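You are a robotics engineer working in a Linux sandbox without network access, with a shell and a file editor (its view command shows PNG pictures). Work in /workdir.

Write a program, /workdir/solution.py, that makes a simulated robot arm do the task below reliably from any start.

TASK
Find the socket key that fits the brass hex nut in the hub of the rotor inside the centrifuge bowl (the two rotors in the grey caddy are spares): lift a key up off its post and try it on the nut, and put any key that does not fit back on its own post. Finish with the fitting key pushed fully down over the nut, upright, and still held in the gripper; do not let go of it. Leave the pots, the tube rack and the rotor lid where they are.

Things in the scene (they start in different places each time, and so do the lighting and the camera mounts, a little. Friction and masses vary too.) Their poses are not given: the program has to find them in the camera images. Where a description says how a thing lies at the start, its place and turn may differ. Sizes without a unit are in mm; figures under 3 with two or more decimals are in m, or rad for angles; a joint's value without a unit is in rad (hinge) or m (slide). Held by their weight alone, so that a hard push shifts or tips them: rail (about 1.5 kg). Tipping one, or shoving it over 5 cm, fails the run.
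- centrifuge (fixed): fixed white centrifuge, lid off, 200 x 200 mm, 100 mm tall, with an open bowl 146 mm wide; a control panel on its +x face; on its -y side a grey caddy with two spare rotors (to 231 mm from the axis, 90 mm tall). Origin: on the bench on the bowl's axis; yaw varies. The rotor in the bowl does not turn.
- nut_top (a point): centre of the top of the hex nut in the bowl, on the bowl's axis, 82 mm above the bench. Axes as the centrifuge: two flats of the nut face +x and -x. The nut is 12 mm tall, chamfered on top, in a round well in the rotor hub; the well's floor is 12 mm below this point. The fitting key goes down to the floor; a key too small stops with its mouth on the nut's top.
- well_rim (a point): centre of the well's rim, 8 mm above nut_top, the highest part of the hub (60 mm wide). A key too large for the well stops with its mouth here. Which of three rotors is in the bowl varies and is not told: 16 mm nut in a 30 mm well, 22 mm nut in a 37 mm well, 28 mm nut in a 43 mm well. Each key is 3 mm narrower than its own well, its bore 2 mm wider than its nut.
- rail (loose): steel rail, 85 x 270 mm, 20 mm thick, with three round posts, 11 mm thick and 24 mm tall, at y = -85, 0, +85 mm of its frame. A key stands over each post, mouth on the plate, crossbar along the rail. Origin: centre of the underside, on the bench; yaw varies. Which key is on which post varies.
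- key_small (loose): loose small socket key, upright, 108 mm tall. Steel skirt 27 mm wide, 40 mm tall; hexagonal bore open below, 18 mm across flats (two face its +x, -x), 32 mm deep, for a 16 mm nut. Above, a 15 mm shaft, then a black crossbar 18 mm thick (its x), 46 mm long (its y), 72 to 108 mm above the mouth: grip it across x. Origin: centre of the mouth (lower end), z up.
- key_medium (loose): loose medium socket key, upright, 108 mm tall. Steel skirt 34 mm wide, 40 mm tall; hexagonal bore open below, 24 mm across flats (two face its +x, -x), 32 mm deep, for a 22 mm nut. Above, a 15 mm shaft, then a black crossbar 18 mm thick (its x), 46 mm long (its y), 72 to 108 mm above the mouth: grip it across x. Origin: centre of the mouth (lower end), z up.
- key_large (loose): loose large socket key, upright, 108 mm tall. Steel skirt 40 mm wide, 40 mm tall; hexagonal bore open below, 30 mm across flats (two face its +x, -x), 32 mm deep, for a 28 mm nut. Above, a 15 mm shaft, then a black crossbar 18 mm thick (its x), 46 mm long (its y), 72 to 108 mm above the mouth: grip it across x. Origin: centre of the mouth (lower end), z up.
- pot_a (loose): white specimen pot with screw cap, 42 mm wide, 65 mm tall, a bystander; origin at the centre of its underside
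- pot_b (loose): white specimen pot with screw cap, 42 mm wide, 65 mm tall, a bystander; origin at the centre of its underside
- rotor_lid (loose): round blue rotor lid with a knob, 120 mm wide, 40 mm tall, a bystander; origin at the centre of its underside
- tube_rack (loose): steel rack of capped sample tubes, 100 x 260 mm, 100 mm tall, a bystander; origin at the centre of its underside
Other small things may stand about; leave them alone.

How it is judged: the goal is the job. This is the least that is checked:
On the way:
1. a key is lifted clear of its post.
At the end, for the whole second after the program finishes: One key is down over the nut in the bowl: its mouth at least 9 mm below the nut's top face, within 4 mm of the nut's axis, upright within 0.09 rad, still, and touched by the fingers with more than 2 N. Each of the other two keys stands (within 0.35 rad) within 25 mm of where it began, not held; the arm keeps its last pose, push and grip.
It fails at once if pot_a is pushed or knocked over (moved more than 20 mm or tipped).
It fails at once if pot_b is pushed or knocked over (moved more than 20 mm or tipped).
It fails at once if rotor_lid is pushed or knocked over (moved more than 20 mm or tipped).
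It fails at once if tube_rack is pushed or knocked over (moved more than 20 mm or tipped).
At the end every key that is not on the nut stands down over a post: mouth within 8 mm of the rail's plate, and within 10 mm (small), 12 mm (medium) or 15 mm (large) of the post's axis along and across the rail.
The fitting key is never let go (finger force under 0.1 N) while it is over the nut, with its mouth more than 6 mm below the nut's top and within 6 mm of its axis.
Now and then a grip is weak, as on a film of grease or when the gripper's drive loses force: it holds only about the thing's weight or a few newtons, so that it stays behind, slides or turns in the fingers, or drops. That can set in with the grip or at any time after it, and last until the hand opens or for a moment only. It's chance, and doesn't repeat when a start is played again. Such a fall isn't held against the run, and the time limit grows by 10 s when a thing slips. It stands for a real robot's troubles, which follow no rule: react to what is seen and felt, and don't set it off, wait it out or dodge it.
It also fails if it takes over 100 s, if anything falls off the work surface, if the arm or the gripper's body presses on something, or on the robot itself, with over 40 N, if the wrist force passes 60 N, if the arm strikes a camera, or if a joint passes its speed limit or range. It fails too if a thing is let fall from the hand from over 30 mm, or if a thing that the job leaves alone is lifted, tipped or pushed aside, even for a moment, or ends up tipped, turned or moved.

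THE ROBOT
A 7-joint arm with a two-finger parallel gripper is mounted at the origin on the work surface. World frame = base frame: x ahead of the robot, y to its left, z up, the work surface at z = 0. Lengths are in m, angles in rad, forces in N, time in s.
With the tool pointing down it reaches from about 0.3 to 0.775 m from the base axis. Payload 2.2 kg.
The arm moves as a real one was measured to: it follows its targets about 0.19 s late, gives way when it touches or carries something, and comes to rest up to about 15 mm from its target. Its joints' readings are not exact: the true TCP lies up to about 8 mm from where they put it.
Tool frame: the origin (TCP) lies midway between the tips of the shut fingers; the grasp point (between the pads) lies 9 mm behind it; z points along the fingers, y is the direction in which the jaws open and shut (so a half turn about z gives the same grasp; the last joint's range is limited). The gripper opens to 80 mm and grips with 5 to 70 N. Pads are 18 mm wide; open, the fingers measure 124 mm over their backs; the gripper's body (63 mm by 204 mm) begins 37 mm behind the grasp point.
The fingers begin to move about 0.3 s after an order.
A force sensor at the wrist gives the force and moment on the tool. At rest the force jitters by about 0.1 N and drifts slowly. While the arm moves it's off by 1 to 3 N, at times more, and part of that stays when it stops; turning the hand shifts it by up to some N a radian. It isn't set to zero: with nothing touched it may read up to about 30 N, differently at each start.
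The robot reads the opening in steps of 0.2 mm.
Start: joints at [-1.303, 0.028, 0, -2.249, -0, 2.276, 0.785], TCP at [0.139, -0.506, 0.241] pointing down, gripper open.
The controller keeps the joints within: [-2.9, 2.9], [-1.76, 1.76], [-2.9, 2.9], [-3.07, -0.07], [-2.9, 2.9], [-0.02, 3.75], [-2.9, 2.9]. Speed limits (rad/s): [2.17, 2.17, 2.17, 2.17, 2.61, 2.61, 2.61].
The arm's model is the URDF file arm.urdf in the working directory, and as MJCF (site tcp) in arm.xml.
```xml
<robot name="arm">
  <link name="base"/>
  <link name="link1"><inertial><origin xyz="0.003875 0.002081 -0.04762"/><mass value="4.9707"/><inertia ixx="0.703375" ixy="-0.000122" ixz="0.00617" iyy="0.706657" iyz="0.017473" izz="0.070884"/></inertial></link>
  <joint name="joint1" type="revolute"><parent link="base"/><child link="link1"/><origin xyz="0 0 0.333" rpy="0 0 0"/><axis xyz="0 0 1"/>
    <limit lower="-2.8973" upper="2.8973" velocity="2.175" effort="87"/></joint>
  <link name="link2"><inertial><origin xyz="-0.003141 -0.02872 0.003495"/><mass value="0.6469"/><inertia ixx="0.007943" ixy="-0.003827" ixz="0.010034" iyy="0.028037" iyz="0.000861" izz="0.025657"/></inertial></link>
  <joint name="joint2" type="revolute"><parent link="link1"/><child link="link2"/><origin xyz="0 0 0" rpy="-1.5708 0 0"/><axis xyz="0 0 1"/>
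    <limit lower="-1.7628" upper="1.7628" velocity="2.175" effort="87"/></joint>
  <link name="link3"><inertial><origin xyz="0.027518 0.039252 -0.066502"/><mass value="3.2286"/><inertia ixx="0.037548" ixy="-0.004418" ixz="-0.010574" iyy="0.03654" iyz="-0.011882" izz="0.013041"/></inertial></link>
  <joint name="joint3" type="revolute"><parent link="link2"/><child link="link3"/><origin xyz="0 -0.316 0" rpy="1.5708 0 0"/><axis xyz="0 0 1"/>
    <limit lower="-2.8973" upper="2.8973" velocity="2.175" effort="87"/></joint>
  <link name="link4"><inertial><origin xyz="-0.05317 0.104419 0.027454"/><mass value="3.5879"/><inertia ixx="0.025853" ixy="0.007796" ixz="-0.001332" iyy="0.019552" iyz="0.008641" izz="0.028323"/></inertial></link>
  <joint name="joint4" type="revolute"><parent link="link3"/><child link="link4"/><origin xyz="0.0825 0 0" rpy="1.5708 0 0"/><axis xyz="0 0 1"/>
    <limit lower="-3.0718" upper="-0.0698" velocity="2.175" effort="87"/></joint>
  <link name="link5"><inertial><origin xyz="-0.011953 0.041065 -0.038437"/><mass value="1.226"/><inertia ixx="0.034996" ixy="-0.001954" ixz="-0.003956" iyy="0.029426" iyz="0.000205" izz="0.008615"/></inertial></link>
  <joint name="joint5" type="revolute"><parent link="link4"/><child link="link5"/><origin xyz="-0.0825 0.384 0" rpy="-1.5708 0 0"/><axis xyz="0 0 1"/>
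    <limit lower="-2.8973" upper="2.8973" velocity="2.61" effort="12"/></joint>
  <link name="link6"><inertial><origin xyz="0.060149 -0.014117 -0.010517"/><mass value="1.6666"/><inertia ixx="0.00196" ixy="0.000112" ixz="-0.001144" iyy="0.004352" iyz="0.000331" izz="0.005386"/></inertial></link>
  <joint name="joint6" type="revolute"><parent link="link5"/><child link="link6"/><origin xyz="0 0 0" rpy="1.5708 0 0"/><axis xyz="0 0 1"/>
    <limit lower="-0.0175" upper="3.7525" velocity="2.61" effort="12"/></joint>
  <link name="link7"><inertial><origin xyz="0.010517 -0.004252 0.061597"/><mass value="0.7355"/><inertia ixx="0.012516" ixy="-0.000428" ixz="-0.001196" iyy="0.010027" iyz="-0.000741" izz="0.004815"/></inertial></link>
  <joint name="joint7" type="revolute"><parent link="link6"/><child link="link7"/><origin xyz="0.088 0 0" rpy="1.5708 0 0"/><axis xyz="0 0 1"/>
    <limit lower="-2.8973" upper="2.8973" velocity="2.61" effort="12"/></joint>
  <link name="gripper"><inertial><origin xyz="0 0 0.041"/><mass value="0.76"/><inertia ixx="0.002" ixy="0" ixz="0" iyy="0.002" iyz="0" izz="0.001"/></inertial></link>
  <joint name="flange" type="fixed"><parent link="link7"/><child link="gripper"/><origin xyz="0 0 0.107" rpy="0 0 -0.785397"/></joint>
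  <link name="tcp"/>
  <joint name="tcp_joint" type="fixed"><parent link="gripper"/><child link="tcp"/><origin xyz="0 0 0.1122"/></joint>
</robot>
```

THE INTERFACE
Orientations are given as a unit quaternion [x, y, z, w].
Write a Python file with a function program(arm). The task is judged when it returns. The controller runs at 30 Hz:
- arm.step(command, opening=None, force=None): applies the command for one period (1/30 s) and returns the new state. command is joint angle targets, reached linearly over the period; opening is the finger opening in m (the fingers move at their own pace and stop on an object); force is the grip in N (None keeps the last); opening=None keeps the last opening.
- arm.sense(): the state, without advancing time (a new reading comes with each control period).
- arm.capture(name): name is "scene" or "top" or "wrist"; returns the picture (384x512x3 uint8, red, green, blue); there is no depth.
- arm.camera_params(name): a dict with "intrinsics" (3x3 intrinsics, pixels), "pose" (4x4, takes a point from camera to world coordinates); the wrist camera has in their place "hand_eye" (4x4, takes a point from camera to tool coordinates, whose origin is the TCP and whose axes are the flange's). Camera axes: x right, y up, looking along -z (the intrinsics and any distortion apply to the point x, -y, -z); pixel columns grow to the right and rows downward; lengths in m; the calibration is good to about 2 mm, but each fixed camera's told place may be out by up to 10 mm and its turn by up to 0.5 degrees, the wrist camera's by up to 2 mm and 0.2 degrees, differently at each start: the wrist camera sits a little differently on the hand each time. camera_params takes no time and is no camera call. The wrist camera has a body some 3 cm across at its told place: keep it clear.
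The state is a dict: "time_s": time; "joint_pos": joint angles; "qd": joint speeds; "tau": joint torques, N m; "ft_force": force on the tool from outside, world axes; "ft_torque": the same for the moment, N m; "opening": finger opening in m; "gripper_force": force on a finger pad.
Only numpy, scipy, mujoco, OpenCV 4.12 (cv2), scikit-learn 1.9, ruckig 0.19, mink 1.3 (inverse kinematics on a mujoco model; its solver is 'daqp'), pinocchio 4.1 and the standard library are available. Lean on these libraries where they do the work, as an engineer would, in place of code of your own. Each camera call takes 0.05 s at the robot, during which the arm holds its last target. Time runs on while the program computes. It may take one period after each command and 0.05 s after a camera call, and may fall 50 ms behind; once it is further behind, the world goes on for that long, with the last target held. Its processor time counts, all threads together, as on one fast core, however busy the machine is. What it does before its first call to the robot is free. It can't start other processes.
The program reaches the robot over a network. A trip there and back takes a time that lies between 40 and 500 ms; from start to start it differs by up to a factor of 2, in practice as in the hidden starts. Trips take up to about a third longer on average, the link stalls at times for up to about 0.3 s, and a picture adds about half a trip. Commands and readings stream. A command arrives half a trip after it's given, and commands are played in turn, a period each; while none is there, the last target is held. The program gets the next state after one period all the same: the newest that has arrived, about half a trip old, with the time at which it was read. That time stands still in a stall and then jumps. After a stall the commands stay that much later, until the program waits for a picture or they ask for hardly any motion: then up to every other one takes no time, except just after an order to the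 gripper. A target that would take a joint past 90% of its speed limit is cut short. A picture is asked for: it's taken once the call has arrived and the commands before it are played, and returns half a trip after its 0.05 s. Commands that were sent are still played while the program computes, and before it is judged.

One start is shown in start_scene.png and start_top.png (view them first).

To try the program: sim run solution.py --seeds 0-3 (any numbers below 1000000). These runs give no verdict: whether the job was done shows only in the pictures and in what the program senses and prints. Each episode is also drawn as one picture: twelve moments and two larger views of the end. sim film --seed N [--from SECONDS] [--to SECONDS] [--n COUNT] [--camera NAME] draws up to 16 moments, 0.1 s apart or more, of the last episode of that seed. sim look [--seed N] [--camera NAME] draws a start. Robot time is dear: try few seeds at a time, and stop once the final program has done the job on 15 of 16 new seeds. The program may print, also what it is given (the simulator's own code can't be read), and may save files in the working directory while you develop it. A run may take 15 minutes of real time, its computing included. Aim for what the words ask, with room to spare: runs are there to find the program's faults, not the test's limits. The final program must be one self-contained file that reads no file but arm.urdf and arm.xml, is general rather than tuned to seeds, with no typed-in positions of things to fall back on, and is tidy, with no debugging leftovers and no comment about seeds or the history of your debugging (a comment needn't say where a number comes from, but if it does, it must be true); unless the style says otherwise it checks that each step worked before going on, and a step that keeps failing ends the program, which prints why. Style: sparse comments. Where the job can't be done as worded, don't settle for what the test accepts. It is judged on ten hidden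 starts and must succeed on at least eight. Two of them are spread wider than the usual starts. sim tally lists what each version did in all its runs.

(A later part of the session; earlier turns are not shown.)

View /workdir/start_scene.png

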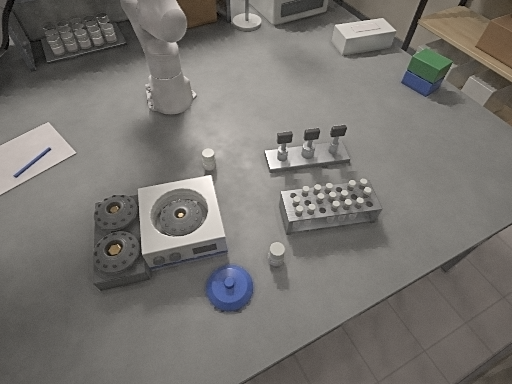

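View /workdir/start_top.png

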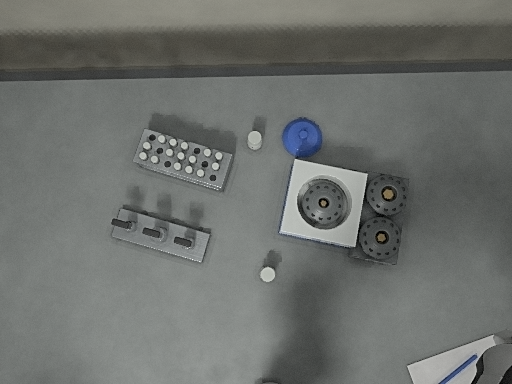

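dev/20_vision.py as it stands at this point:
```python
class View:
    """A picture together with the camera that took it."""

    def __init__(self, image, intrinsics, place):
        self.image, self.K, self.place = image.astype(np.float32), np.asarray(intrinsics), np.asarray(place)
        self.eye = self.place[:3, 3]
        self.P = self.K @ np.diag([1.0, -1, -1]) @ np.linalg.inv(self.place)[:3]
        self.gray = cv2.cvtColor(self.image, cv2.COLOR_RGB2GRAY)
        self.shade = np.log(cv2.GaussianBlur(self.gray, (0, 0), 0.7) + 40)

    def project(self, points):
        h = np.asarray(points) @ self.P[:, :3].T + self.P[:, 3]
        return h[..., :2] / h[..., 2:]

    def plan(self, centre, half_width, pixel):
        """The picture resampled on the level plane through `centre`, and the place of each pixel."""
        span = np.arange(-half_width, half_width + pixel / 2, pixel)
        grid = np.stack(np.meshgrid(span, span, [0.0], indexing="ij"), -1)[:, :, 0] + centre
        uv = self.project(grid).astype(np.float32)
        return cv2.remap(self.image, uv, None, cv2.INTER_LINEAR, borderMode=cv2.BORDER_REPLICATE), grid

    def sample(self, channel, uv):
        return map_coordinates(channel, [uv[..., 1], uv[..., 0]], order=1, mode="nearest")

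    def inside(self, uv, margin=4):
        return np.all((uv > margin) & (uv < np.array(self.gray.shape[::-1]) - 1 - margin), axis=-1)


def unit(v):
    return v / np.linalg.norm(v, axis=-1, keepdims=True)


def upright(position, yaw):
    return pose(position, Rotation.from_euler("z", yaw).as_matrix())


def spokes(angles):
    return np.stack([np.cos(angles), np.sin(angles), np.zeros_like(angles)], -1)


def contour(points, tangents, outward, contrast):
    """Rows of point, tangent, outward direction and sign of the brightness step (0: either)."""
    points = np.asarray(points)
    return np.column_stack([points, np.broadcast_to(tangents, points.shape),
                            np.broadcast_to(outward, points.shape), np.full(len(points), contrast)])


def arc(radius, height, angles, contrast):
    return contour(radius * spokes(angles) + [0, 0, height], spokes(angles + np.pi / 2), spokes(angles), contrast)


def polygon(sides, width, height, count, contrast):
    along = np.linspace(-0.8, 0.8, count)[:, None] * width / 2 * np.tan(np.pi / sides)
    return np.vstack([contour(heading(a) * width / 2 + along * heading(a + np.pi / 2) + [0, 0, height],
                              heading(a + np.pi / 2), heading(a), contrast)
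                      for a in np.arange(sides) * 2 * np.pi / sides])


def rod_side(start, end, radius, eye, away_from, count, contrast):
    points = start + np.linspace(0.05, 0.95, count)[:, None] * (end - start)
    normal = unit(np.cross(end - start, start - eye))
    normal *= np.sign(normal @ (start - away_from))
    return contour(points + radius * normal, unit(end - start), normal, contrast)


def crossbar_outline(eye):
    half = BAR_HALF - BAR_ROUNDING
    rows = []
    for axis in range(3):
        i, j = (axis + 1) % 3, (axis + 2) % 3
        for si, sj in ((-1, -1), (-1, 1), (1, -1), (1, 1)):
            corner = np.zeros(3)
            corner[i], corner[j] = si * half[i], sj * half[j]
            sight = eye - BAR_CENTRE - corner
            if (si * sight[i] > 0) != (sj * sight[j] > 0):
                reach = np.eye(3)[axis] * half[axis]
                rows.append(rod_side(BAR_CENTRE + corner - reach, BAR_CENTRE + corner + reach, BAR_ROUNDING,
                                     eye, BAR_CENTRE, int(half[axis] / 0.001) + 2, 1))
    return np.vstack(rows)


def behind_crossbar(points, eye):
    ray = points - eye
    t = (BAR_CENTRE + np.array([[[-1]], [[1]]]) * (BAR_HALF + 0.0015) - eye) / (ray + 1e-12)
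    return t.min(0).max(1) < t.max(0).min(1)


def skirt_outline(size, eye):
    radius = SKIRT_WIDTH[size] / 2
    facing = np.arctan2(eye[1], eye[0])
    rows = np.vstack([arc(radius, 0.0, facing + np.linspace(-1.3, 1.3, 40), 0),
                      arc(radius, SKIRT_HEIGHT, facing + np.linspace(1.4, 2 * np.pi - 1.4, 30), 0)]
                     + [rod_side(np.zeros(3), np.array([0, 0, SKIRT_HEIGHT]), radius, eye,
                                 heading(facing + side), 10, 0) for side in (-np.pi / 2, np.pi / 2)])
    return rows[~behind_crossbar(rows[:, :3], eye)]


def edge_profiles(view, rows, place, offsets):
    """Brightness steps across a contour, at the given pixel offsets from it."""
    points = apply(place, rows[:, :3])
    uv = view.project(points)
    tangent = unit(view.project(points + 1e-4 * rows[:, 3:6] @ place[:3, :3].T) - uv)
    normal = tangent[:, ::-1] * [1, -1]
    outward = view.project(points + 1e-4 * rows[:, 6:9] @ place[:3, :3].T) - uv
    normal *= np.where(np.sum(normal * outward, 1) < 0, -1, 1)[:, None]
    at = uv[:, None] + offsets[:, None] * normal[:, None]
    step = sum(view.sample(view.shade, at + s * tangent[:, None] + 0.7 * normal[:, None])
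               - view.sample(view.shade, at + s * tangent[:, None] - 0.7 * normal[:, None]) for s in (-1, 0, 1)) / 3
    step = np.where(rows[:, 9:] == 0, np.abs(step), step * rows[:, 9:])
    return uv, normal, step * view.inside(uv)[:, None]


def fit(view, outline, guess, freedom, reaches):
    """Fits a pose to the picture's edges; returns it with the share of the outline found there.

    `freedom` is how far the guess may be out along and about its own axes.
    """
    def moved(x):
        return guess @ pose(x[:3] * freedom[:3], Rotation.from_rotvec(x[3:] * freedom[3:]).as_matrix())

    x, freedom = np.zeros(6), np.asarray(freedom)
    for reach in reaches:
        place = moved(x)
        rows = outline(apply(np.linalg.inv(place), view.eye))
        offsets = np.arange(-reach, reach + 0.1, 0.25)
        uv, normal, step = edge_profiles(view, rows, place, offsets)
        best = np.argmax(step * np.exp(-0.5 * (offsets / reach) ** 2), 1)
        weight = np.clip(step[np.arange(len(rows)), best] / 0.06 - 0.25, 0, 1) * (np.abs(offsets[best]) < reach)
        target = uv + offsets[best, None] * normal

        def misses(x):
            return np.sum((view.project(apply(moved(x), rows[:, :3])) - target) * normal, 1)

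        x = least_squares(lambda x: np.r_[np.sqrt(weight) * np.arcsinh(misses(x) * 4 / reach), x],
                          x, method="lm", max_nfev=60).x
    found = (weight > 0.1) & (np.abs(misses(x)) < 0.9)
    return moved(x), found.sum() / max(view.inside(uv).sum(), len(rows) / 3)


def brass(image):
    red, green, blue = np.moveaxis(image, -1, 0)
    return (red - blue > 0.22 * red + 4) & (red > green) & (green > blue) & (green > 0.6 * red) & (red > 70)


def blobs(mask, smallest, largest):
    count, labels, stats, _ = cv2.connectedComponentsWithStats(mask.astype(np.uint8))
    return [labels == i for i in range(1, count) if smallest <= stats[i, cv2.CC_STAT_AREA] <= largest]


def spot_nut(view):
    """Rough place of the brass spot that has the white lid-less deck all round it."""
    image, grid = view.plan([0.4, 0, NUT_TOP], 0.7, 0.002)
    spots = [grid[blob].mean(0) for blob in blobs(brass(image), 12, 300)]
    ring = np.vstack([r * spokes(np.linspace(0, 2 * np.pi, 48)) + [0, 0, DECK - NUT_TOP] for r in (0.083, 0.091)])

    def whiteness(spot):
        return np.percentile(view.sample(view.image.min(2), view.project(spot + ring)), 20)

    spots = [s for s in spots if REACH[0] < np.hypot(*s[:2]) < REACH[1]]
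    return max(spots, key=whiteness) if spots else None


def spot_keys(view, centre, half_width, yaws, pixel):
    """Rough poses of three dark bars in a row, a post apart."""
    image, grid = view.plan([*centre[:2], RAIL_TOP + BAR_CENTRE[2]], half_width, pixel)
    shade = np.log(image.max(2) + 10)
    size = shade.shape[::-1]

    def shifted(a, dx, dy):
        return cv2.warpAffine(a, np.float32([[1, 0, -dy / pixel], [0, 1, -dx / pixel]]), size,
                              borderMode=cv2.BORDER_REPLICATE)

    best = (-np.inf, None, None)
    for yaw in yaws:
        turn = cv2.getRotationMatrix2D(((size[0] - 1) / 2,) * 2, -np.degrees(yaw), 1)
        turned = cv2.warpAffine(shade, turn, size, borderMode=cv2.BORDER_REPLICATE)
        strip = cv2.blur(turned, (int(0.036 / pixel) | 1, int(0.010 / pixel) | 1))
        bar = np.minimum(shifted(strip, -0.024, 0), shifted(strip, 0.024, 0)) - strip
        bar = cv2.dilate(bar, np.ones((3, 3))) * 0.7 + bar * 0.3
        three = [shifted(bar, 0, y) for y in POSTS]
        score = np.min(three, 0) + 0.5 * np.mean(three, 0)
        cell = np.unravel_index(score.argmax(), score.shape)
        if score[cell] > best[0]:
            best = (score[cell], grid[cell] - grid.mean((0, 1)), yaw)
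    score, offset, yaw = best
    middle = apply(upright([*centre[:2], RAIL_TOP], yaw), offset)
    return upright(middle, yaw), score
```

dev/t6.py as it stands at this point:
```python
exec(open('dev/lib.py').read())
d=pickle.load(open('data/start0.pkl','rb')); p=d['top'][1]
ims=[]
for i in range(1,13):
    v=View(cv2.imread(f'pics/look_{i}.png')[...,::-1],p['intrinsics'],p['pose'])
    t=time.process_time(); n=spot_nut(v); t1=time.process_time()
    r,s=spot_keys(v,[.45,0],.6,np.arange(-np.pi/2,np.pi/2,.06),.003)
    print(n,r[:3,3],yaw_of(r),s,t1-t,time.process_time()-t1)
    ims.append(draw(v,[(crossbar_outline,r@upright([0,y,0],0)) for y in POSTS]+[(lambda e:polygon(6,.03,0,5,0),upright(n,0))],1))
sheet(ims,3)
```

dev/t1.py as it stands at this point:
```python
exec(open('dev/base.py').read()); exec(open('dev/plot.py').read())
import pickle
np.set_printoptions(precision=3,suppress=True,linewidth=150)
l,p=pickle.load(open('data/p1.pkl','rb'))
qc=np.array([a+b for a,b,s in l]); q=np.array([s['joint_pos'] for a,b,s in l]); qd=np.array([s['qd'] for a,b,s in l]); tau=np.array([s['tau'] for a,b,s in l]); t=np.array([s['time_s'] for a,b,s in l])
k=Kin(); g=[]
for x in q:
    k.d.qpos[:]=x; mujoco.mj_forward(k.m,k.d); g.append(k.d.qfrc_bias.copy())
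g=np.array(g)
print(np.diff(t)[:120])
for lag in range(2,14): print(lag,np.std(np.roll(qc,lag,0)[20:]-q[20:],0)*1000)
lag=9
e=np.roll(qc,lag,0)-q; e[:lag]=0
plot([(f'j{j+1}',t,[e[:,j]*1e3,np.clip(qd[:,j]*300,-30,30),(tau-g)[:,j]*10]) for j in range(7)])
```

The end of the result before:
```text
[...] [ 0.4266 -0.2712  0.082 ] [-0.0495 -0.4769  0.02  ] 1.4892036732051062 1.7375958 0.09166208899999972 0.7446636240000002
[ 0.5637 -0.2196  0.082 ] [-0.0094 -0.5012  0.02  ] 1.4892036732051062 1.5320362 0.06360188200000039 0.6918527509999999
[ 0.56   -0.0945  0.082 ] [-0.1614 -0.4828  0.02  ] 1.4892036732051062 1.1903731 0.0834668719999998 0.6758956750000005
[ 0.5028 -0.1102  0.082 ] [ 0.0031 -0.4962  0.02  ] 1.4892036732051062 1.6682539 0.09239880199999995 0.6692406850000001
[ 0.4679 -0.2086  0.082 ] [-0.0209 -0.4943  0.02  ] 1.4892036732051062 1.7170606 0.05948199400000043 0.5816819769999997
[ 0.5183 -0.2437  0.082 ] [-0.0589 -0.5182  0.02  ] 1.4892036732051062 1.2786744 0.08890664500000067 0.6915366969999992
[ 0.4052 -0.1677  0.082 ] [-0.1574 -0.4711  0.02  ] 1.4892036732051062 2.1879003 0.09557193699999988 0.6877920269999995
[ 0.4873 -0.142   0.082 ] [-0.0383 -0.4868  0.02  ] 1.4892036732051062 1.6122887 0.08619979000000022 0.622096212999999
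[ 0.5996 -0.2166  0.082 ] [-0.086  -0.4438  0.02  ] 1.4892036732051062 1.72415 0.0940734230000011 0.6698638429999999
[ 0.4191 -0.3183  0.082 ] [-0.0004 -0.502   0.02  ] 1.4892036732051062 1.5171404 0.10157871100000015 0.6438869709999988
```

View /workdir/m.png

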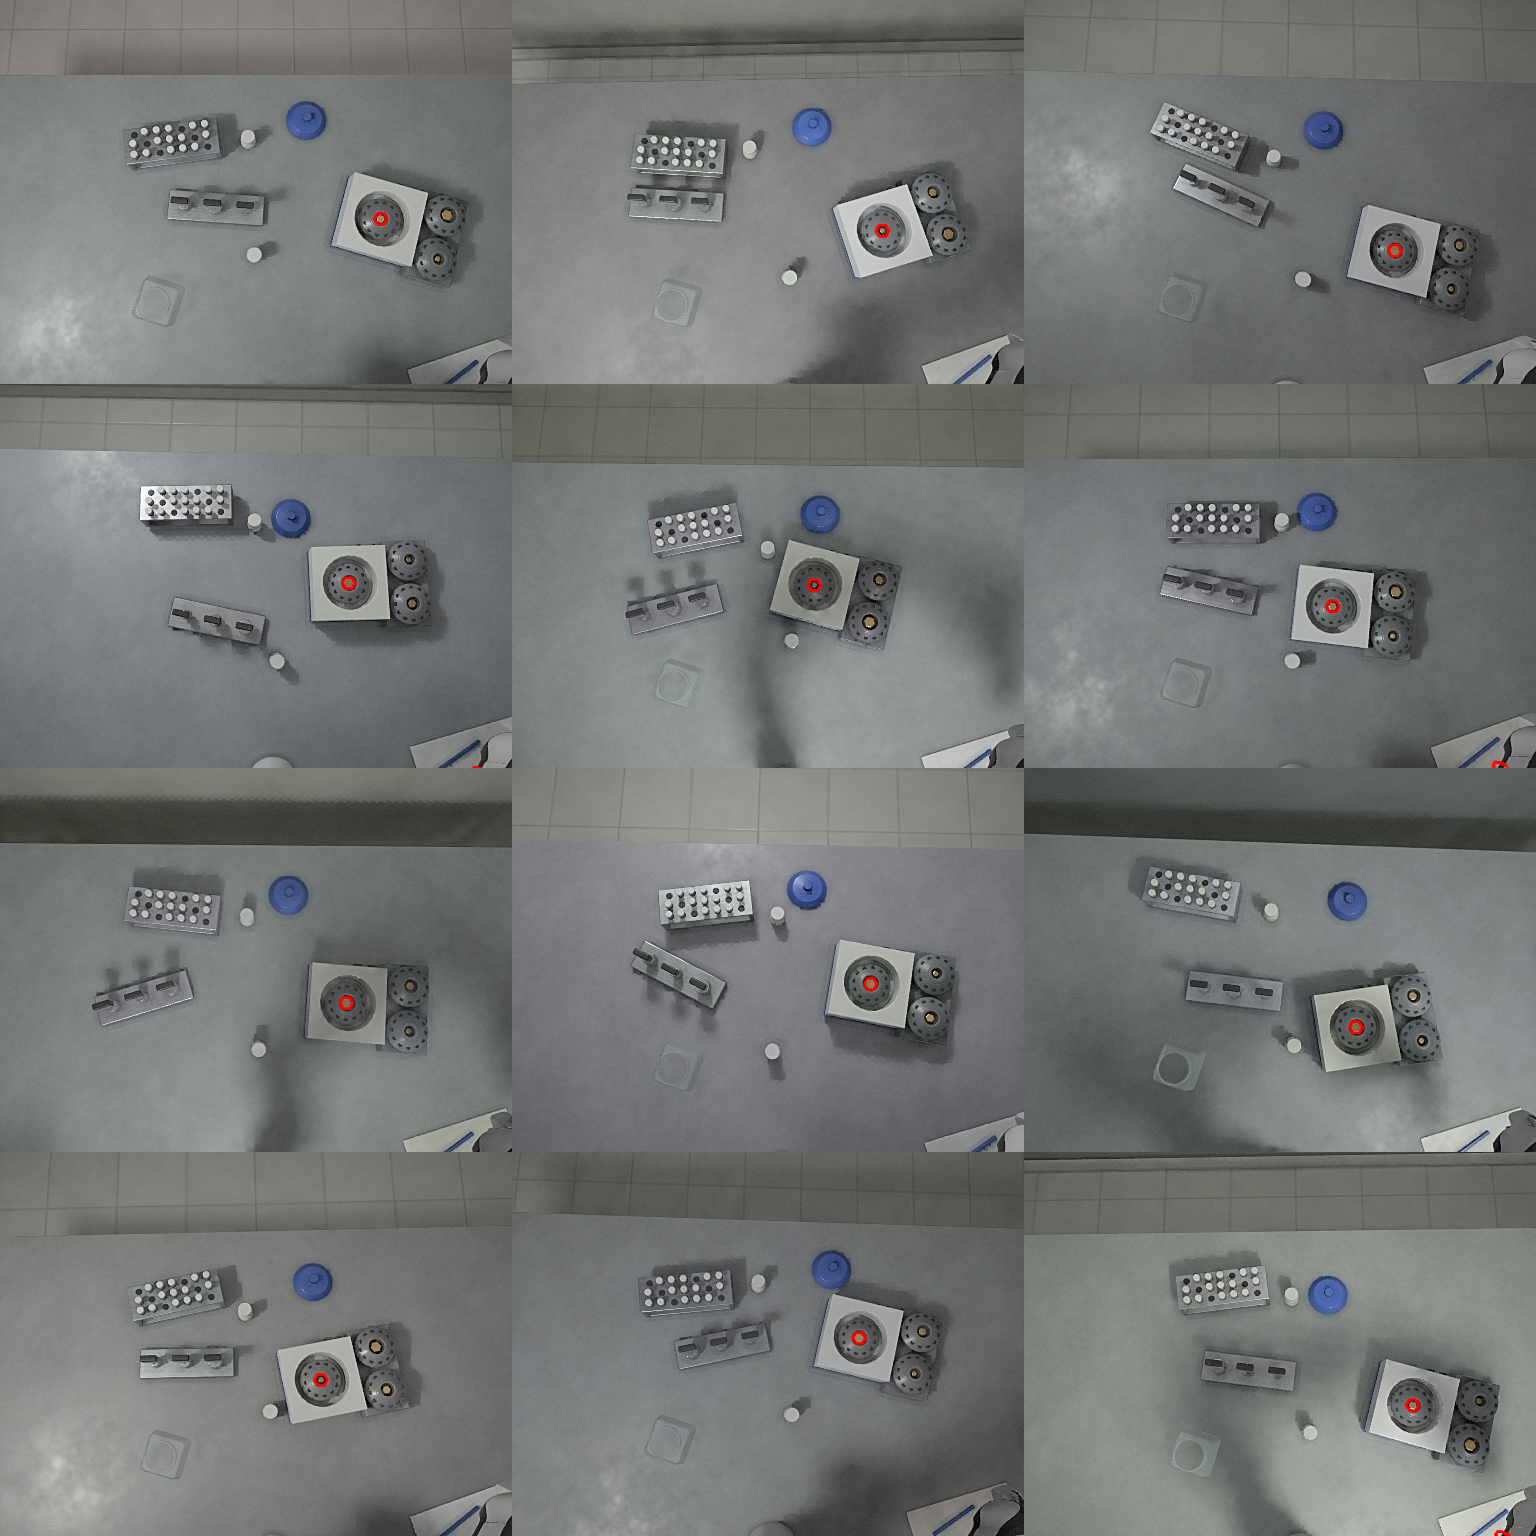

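```bash
cd /workdir; python - <<'E'
s=open('/workdir/dev/20_vision.py').read()
a=s.index("def spot_keys")
s=s[:a]+'''def bar_scores(view, centre, half_width, pixel, yaws):
    """For each yaw, a map of how much each place looks like a dark crossbar, and the map's frame."""
    image, grid = view.plan(centre, half_width, pixel)
    shade = np.log(image.max(2) + 10)
    shade[~view.inside(view.project(grid))] = 0
    for yaw in yaws:
        turn = cv2.getRotationMatrix2D(((len(shade) - 1) / 2,) * 2, -np.degrees(yaw), 1)
        turned = cv2.warpAffine(shade, turn, shade.shape)
        strip = cv2.blur(turned, (int(0.036 / pixel) | 1, int(0.010 / pixel) | 1))
        spot = cv2.blur(turned, (int(0.010 / pixel) | 1,) * 2)
        beside, beyond = round(0.024 / pixel), round(0.042 / pixel)
        around = np.minimum(np.minimum(np.roll(strip, beside, 0), np.roll(strip, -beside, 0)),
                            np.minimum(np.roll(spot, beyond, 1), np.roll(spot, -beyond, 1)))
        yield np.minimum(around - strip, 1.0) * (strip > 0), upright(centre, yaw) @ upright([-half_width, -half_width, 0], 0)


def spot_rail(view, centre, half_width, pixel, yaws):
    """Rough pose of the rail's top, from three crossbars in a row."""
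    best = (0.15, None)
    for bar, frame in bar_scores(view, [*centre, RAIL_TOP + BAR_CENTRE[2]], half_width, pixel, yaws):
        bar = 0.7 * cv2.dilate(bar, np.ones((3, 3))) + 0.3 * bar
        three = [np.roll(bar, round(y / pixel), 1) for y in POSTS]
        score = 0.7 * np.min(three, 0) + 0.1 * np.sum(three, 0)
        i, j = np.unravel_index(score.argmax(), score.shape)
        if score[i, j] > best[0]:
            best = (score[i, j], frame @ upright([i * pixel, j * pixel, -BAR_CENTRE[2]], 0))
    return best[1], best[0]
'''
open('/workdir/dev/20_vision.py','w').write(s)
E
sed -i 's/r,s=spot_keys.*/r,s=spot_rail(v,[.45,0],.56,.004,np.arange(-np.pi\/2,np.pi\/2,.07))/' dev/t6.py; python dev/t6.py; cp m.png m2.png
cat > dev/t7.py <<'E'
exec(open('dev/lib.py').read())
l,p=pickle.load(open('data/p1.pkl','rb'))
ims=[];pl=[]
for im,T,he,s in p[:3]:
    v=View(im,he['intrinsics'],T@he['hand_eye'])
    img,grid=v.plan([.511,-.3016,NUT_TOP],.04,.0004)
    b=max(blobs(brass(img),100,1e5),key=np.sum); c=grid[b].mean(0); d=grid[b]-c; z=d[:,0]+1j*d[:,1]
    w=np.sqrt(b.sum()*.0004**2/.866); yaw=wrap(np.angle(np.sum(z**6))/6+np.pi/6,np.pi/3)
    print(c,w,yaw)
    deck=lambda e: polygon(4,.2,.018,30,-1)
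    t=time.process_time()
    P,f=fit(v,deck,upright(c,yaw),[.005,.005,.005,.01,.01,.05],(14,8,4,2)); print(P[:3,3],Rotation.from_matrix(P[:3,:3]).as_rotvec(),f,time.process_time()-t)
    hexa=lambda e: polygon(6,.019,0,8,-1)
    H,f=fit(v,hexa,upright(c,yaw),[.005,.005,.0001,.0001,.0001,.05],(3,2)); print(H[:3,3],yaw_of(H),f)
    ims.append(draw(v,[(deck,P),(hexa,P),(lambda e:arc(.0185,.008,np.linspace(0,6.28,40),0),P),(lambda e:arc(.073,.018,np.linspace(0,6.28,90),0),P)],2))
    uv,n,st=edge_profiles(v,deck(0),P,np.arange(-3,3.01,.1)); print((np.arange(-3,3.01,.1)[st.argmax(1)]*np.where(v.inside(uv),1,np.nan)).reshape(4,-1)[:,::2].round(1))
sheet(ims,2)
E
python dev/t7.py
```

View /workdir/m.png

```text
[ 0.51   -0.3025  0.082 ] [0.5524 0.1384 0.02  ] -0.10079632679489525 0.4393491 0.1154161789999999 0.08434393100000004
[ 0.4786 -0.2735  0.082 ] [0.5638 0.29   0.02  ] -0.10079632679489525 0.31562534 0.07904542199999987 0.11114547500000005
[ 0.4266 -0.2712  0.082 ] [0.5907 0.1897 0.02  ] -0.45079632679489556 0.3593634 0.0904195510000001 0.13884027099999985
[ 0.5637 -0.2196  0.082 ] [0.4659 0.1393 0.02  ] -0.17079632679489534 0.59438014 0.09675802399999989 0.125089636
[ 0.56   -0.0945  0.082 ] [0.506 0.299 0.02 ] 0.24920367320510506 0.25316125 0.10133955900000036 0.12383870199999958
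[ 0.5028 -0.1102  0.082 ] [0.5529 0.2177 0.02  ] -0.24079632679489538 0.3200779 0.09396024200000008 0.128396301
[ 0.4679 -0.2086  0.082 ] [0.4932 0.3494 0.02  ] 0.24920367320510506 0.3275447 0.081335551 0.12837125500000024
[ 0.5183 -0.2437  0.082 ] [0.5538 0.2786 0.02  ] -0.45079632679489556 0.57118875 0.09538536599999992 0.13086538800000014
[ 0.4052 -0.1677  0.082 ] [0.5107 0.1627 0.02  ] -0.10079632679489525 0.65243423 0.10169257700000012 0.13428989499999977
[ 0.4873 -0.142   0.082 ] [0.5456 0.2159 0.02  ] 0.039203673205104865 0.34818706 0.10307314000000023 0.12195489299999984
[ 0.5996 -0.2166  0.082 ] [0.5886 0.1552 0.02  ] 0.179203673205105 0.31594333 0.08617815200000001 0.12162184799999975
[ 0.4191 -0.3183  0.082 ] [0.5197 0.1219 0.02  ] -0.17079632679489534 0.63049215 0.09507734300000026 0.11732226099999998
[ 0.4968 -0.3131  0.082 ] 0.020279798022963494 -0.3067669429657166
[ 0.4966 -0.313   0.083 ] [-0.0292  0.0158 -0.2996] 1.0 0.021351381999999974
[ 0.4968 -0.3131  0.082 ] -0.29653097252715277 0.9791666666666666
[[-0.1 -0.3  0.  -0.1 -0.1  0.1  0.   0.1  0.   0.2  0.1  0.  -0.5 -0.5 -0.5]
 [-0.1  0.1  0.   0.   0.1  0.1  0.   0.2  0.   nan  nan  nan  nan  nan  nan]
 [ nan -0.2 -0.1  0.  -0.1 -0.1 -0.1  0.  -0.2  0.  -0.1 -0.2 -0.1  0.   0. ]
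 [ 0.  -0.1  0.1  0.1 -0.1  0.   0.2  0.1  0.2  0.  -0.1 -0.1  0.1 -0.1  0. ]]
[ 0.4985 -0.3105  0.082 ] 0.01983767847551526 -0.3028597068938216
[ 0.4982 -0.3108  0.0822] [-0.023   0.0129 -0.2959] 1.0 0.023136959999999984
[ 0.4985 -0.3104  0.0821] -0.29532750020922915 1.0
[[ 0.1 -0.1  0.2  0.1 -0.1  0.1  0.2 -0.1  0.2  0.1 -0.1 -0.3 -0.3  nan  nan]
 [ nan  nan  nan  nan  nan  nan  nan  nan  nan  nan  nan  nan  nan  nan  nan]
 [ nan  nan  nan  nan  nan -0.2  0.   0.   0.   0.1 -0.1  0.1  0.1  0.1  0.1]
 [ 0.   0.   0.1  0.   0.1  0.   0.3  0.1  0.1  0.  -0.1 -0.1 -0.1 -0.1 -0.1]]
[ 0.4985 -0.3117  0.082 ] 0.02001846722461774 -0.296983984711903
[ 0.4982 -0.3112  0.0833] [-0.0267  0.0142 -0.2971] 0.9416666666666667 0.02145709600000001
[ 0.4984 -0.3116  0.082 ] -0.28511379122083297 0.875
[[-0.2 -0.2 -0.1  0.  -0.1 -0.2  0.   0.2  0.   0.   0.   0.2 -0.2 -0.3 -0.1]
 [ 0.  -0.1  0.1 -0.1  0.   0.2  0.   0.1  0.1  0.   0.   0.   0.2 -0.1  0. ]
 [ 0.   0.   0.   0.  -0.1 -0.1  0.1 -0.1 -0.2 -0.2 -0.1 -0.1 -0.2  0.   0.1]
 [ 0.  -0.1 -3.   1.8 -1.1 -0.1  0.3  0.1  0.1  0.   0.  -0.1  0.2 -0.2 -0.1]]
```

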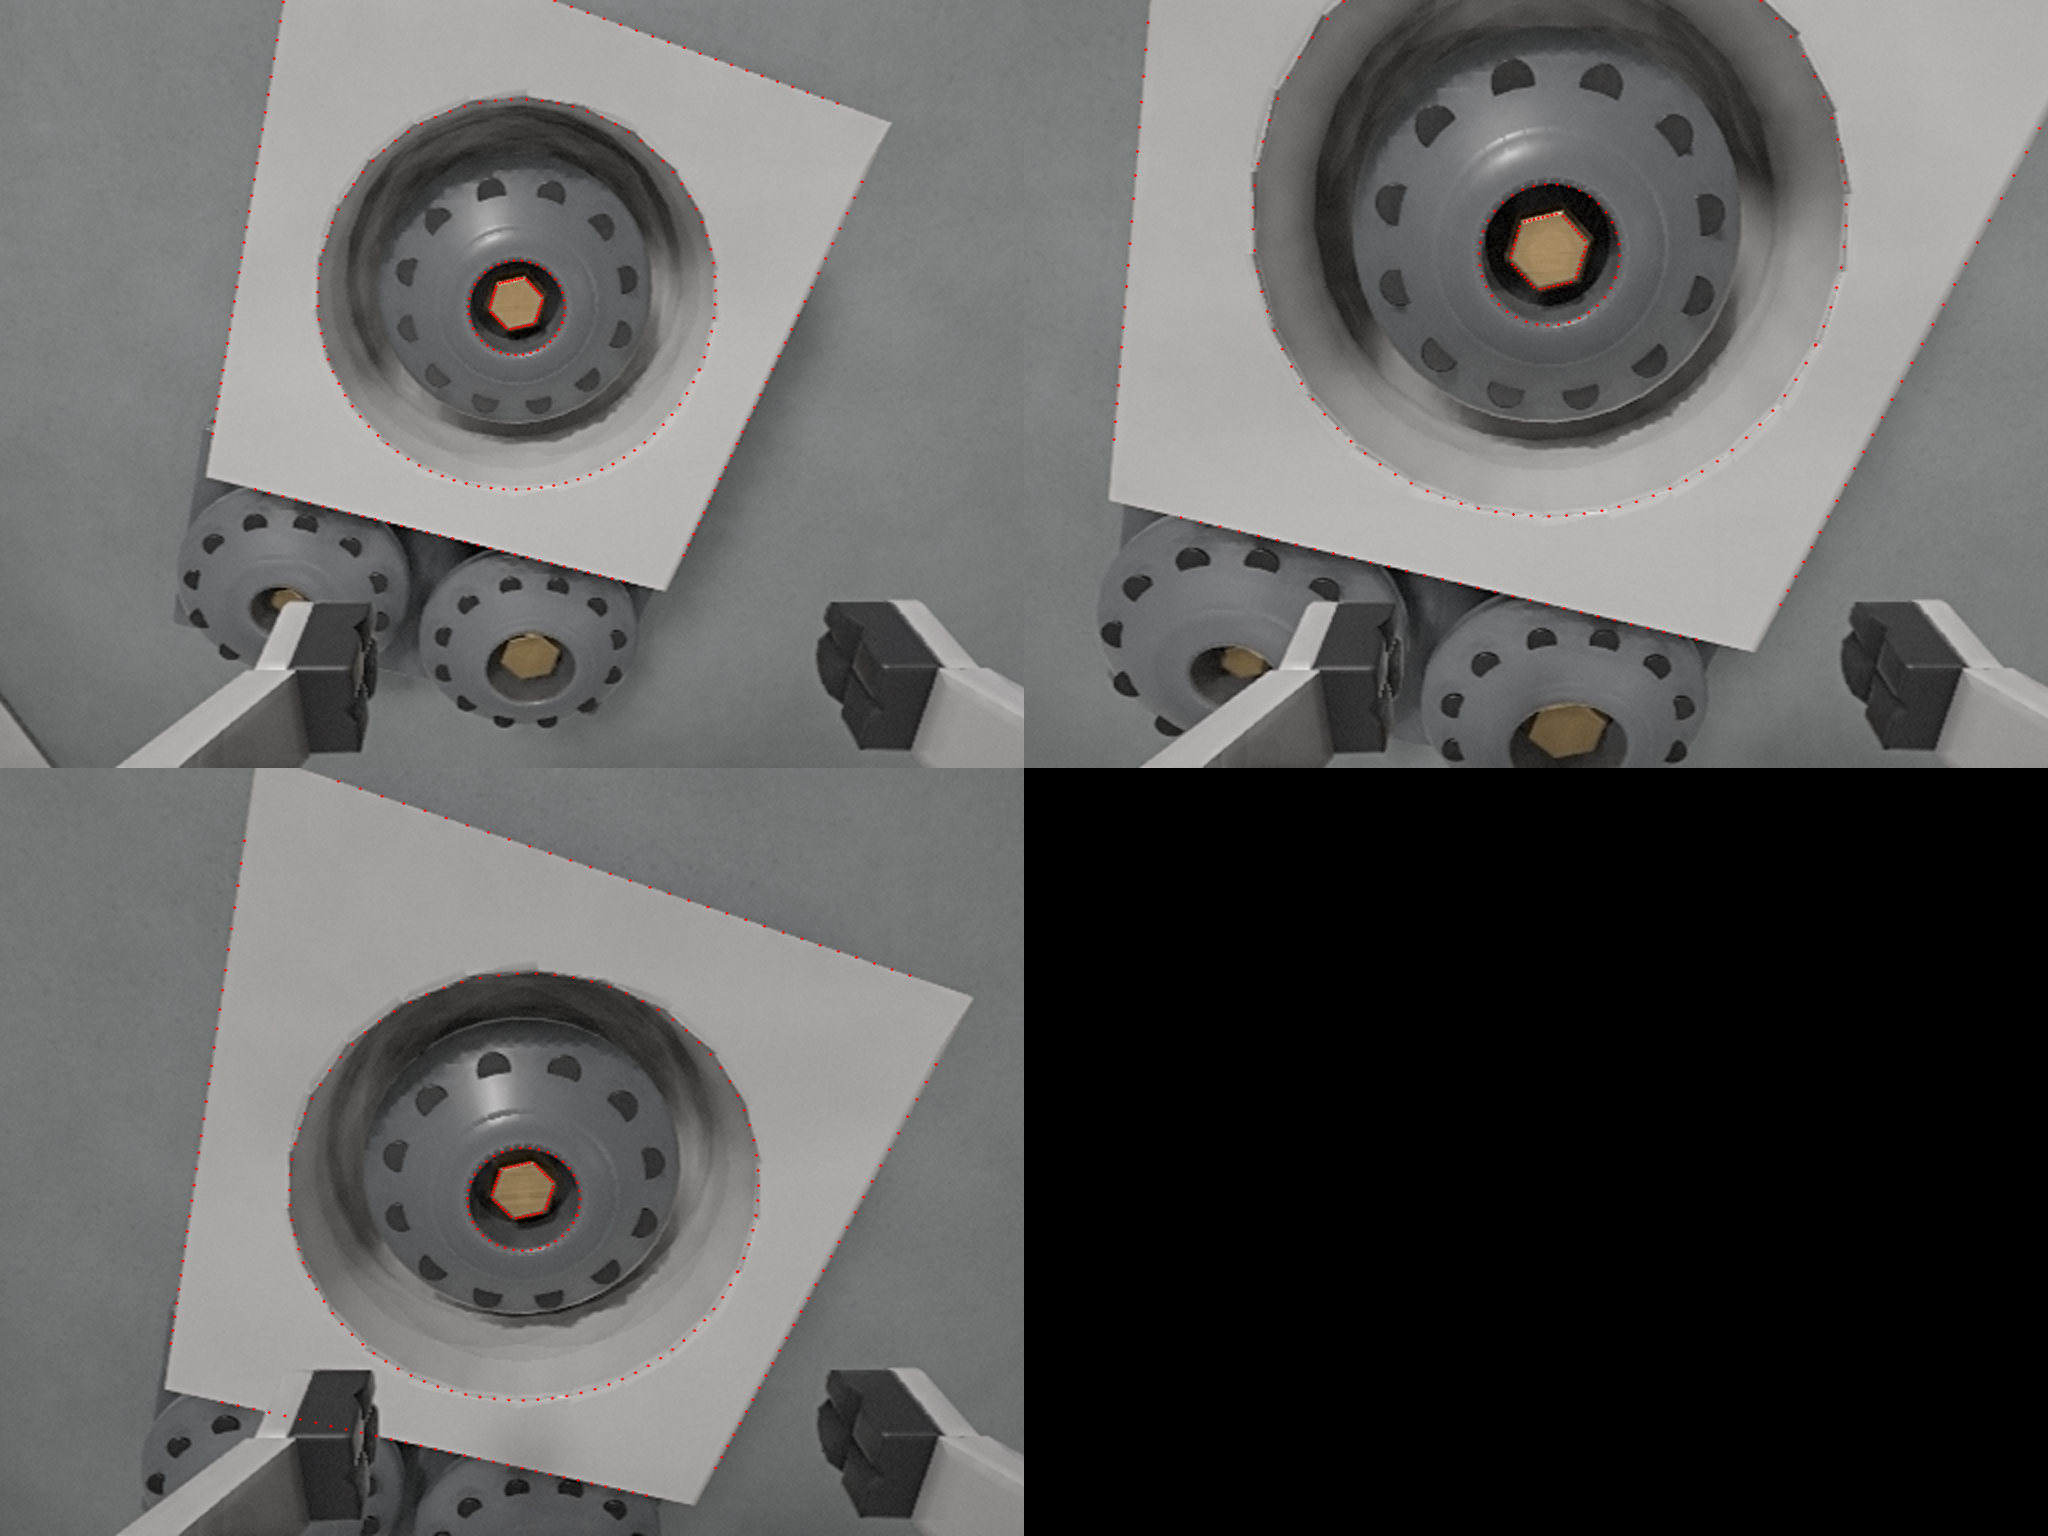

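```bash
cd /workdir; cat > dev/t8.py <<'E'
exec(open('dev/lib.py').read())
l,p=pickle.load(open('data/p1.pkl','rb'))
ims=[];pl=[]
for im,T,he,s in p[3:7]:
    v=View(im,he['intrinsics'],T@he['hand_eye'])
    r,sc=spot_rail(v,[.552,.138],.2,.002,np.arange(-.25,.06,.03))
    if len(ims)>1: r=last
    last=r
    print(r[:3,3],yaw_of(r),sc)
    row=lambda e: np.vstack([crossbar_outline(e-[0,y,0])+np.r_[0,y,np.zeros(8)] for y in POSTS])
    r,f=fit(v,row,r,[.005,.005,.005,.02,.02,.05],(10,6,3,2)); print(' row',r[:3,3],Rotation.from_matrix(r[:3,:3]).as_rotvec(),f)
    it=[]
    for y in POSTS:
        k,f=fit(v,crossbar_outline,r@upright([0,y,0],0),[.003,.003,.001,.001,.001,.05],(4,2)); 
        ff=[fit(v,lambda e:skirt_outline(z,e),k,[.0005,.0005,.0005,.0001,.0001,.0001],(2,)) for z in range(3)]
        o=np.arange(-1,1.1,.25)
        sc=[np.minimum(edge_profiles(v,skirt_outline(z,apply(np.linalg.inv(k),v.eye)),ff[z][0],o)[2].max(1),.15).mean() for z in range(3)]
        print('  ',apply(np.linalg.inv(r),k[:3,3])*1e3,yaw_of(k),round(f,2),np.array([x[1] for x in ff]),np.array(sc))
        z=np.argmax(sc)
        it+=[(crossbar_outline,k),(lambda e,z=z:skirt_outline(z,e),k)]
    ims.append(draw(v,it,3,(110,10,350,300)))
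sheet(ims,2)
E
python dev/t8.py
```

View /workdir/m.png

```text
[0.5428 0.1291 0.02  ] -0.13 0.44388998
 row [0.5438 0.1217 0.0153] [-0.0701  0.0075 -0.0899] 0.8388429752066116
   [  0.2338 -87.3103  -3.1742] -0.05542736704184612 0.89 [0.3824 0.56   0.3846] [0.0935 0.0862 0.0583]
   [ 0.2218 -0.8713 -0.9379] -0.060081057609862924 0.95 [0.15   0.7    0.7922] [0.0349 0.1002 0.0784]
   [ 0.4329 85.9187 -0.6443] -0.08512522446333744 1.0 [0.5455 0.6207 0.72  ] [0.0728 0.079  0.0671]
[0.5477 0.1343 0.02  ] -0.07 0.72092944
 row [0.5399 0.132  0.019 ] [-0.0222  0.0491 -0.0847] 0.7644927536231884
   [ -1.3015 -88.0239  -3.843 ] -0.1133220213688046 0.98 [0.7231 0.5909 0.3971] [0.064  0.0594 0.0523]
   [-1.1542 -0.4242 -3.1826] -0.08600733053512545 0.99 [0.8305 0.3621 0.7759] [0.073  0.0405 0.0581]
   [-0.8629 86.2774 -2.4082] -0.07142516429428691 0.97 [0.6724 0.7586 0.6935] [0.0482 0.0821 0.0968]
[0.5477 0.1343 0.02  ] -0.07 0.15
 row [0.5475 0.1271 0.019 ] [-0.0647 -0.0346 -0.0865] 0.6639344262295082
   [  0.8093 -88.658   -4.3346] -0.05022724735994421 0.88 [0.2    0.2933 0.3205] [0.0347 0.0478 0.0482]
   [ 0.3488 -1.3031 -2.1771] -0.05716145289032042 0.93 [0.5091 0.4407 0.473 ] [0.0598 0.0503 0.0602]
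   [ 0.2484 85.8196  0.8102] -0.08004409527836294 0.99 [0.25   0.25   0.7857] [0.0195 0.0461 0.1089]
[0.5477 0.1343 0.02  ] -0.07 0.15
 row [0.5462 0.1276 0.0185] [-0.065  -0.02   -0.0824] 0.8647342995169082
   [ -0.244  -87.5321  -2.4922] -0.07769661233816264 0.95 [0.25   0.1974 0.2564] [0.0334 0.0385 0.0403]
   [ 0.0582 -0.9535 -1.3472] -0.06271167385107983 0.97 [0.4737 0.2833 0.6216] [0.0572 0.0367 0.072 ]
   [-0.0735 85.5697  1.0831] -0.08092066368984015 1.0 [0.     0.3478 0.5185] [0.0051 0.0627 0.0872]
```

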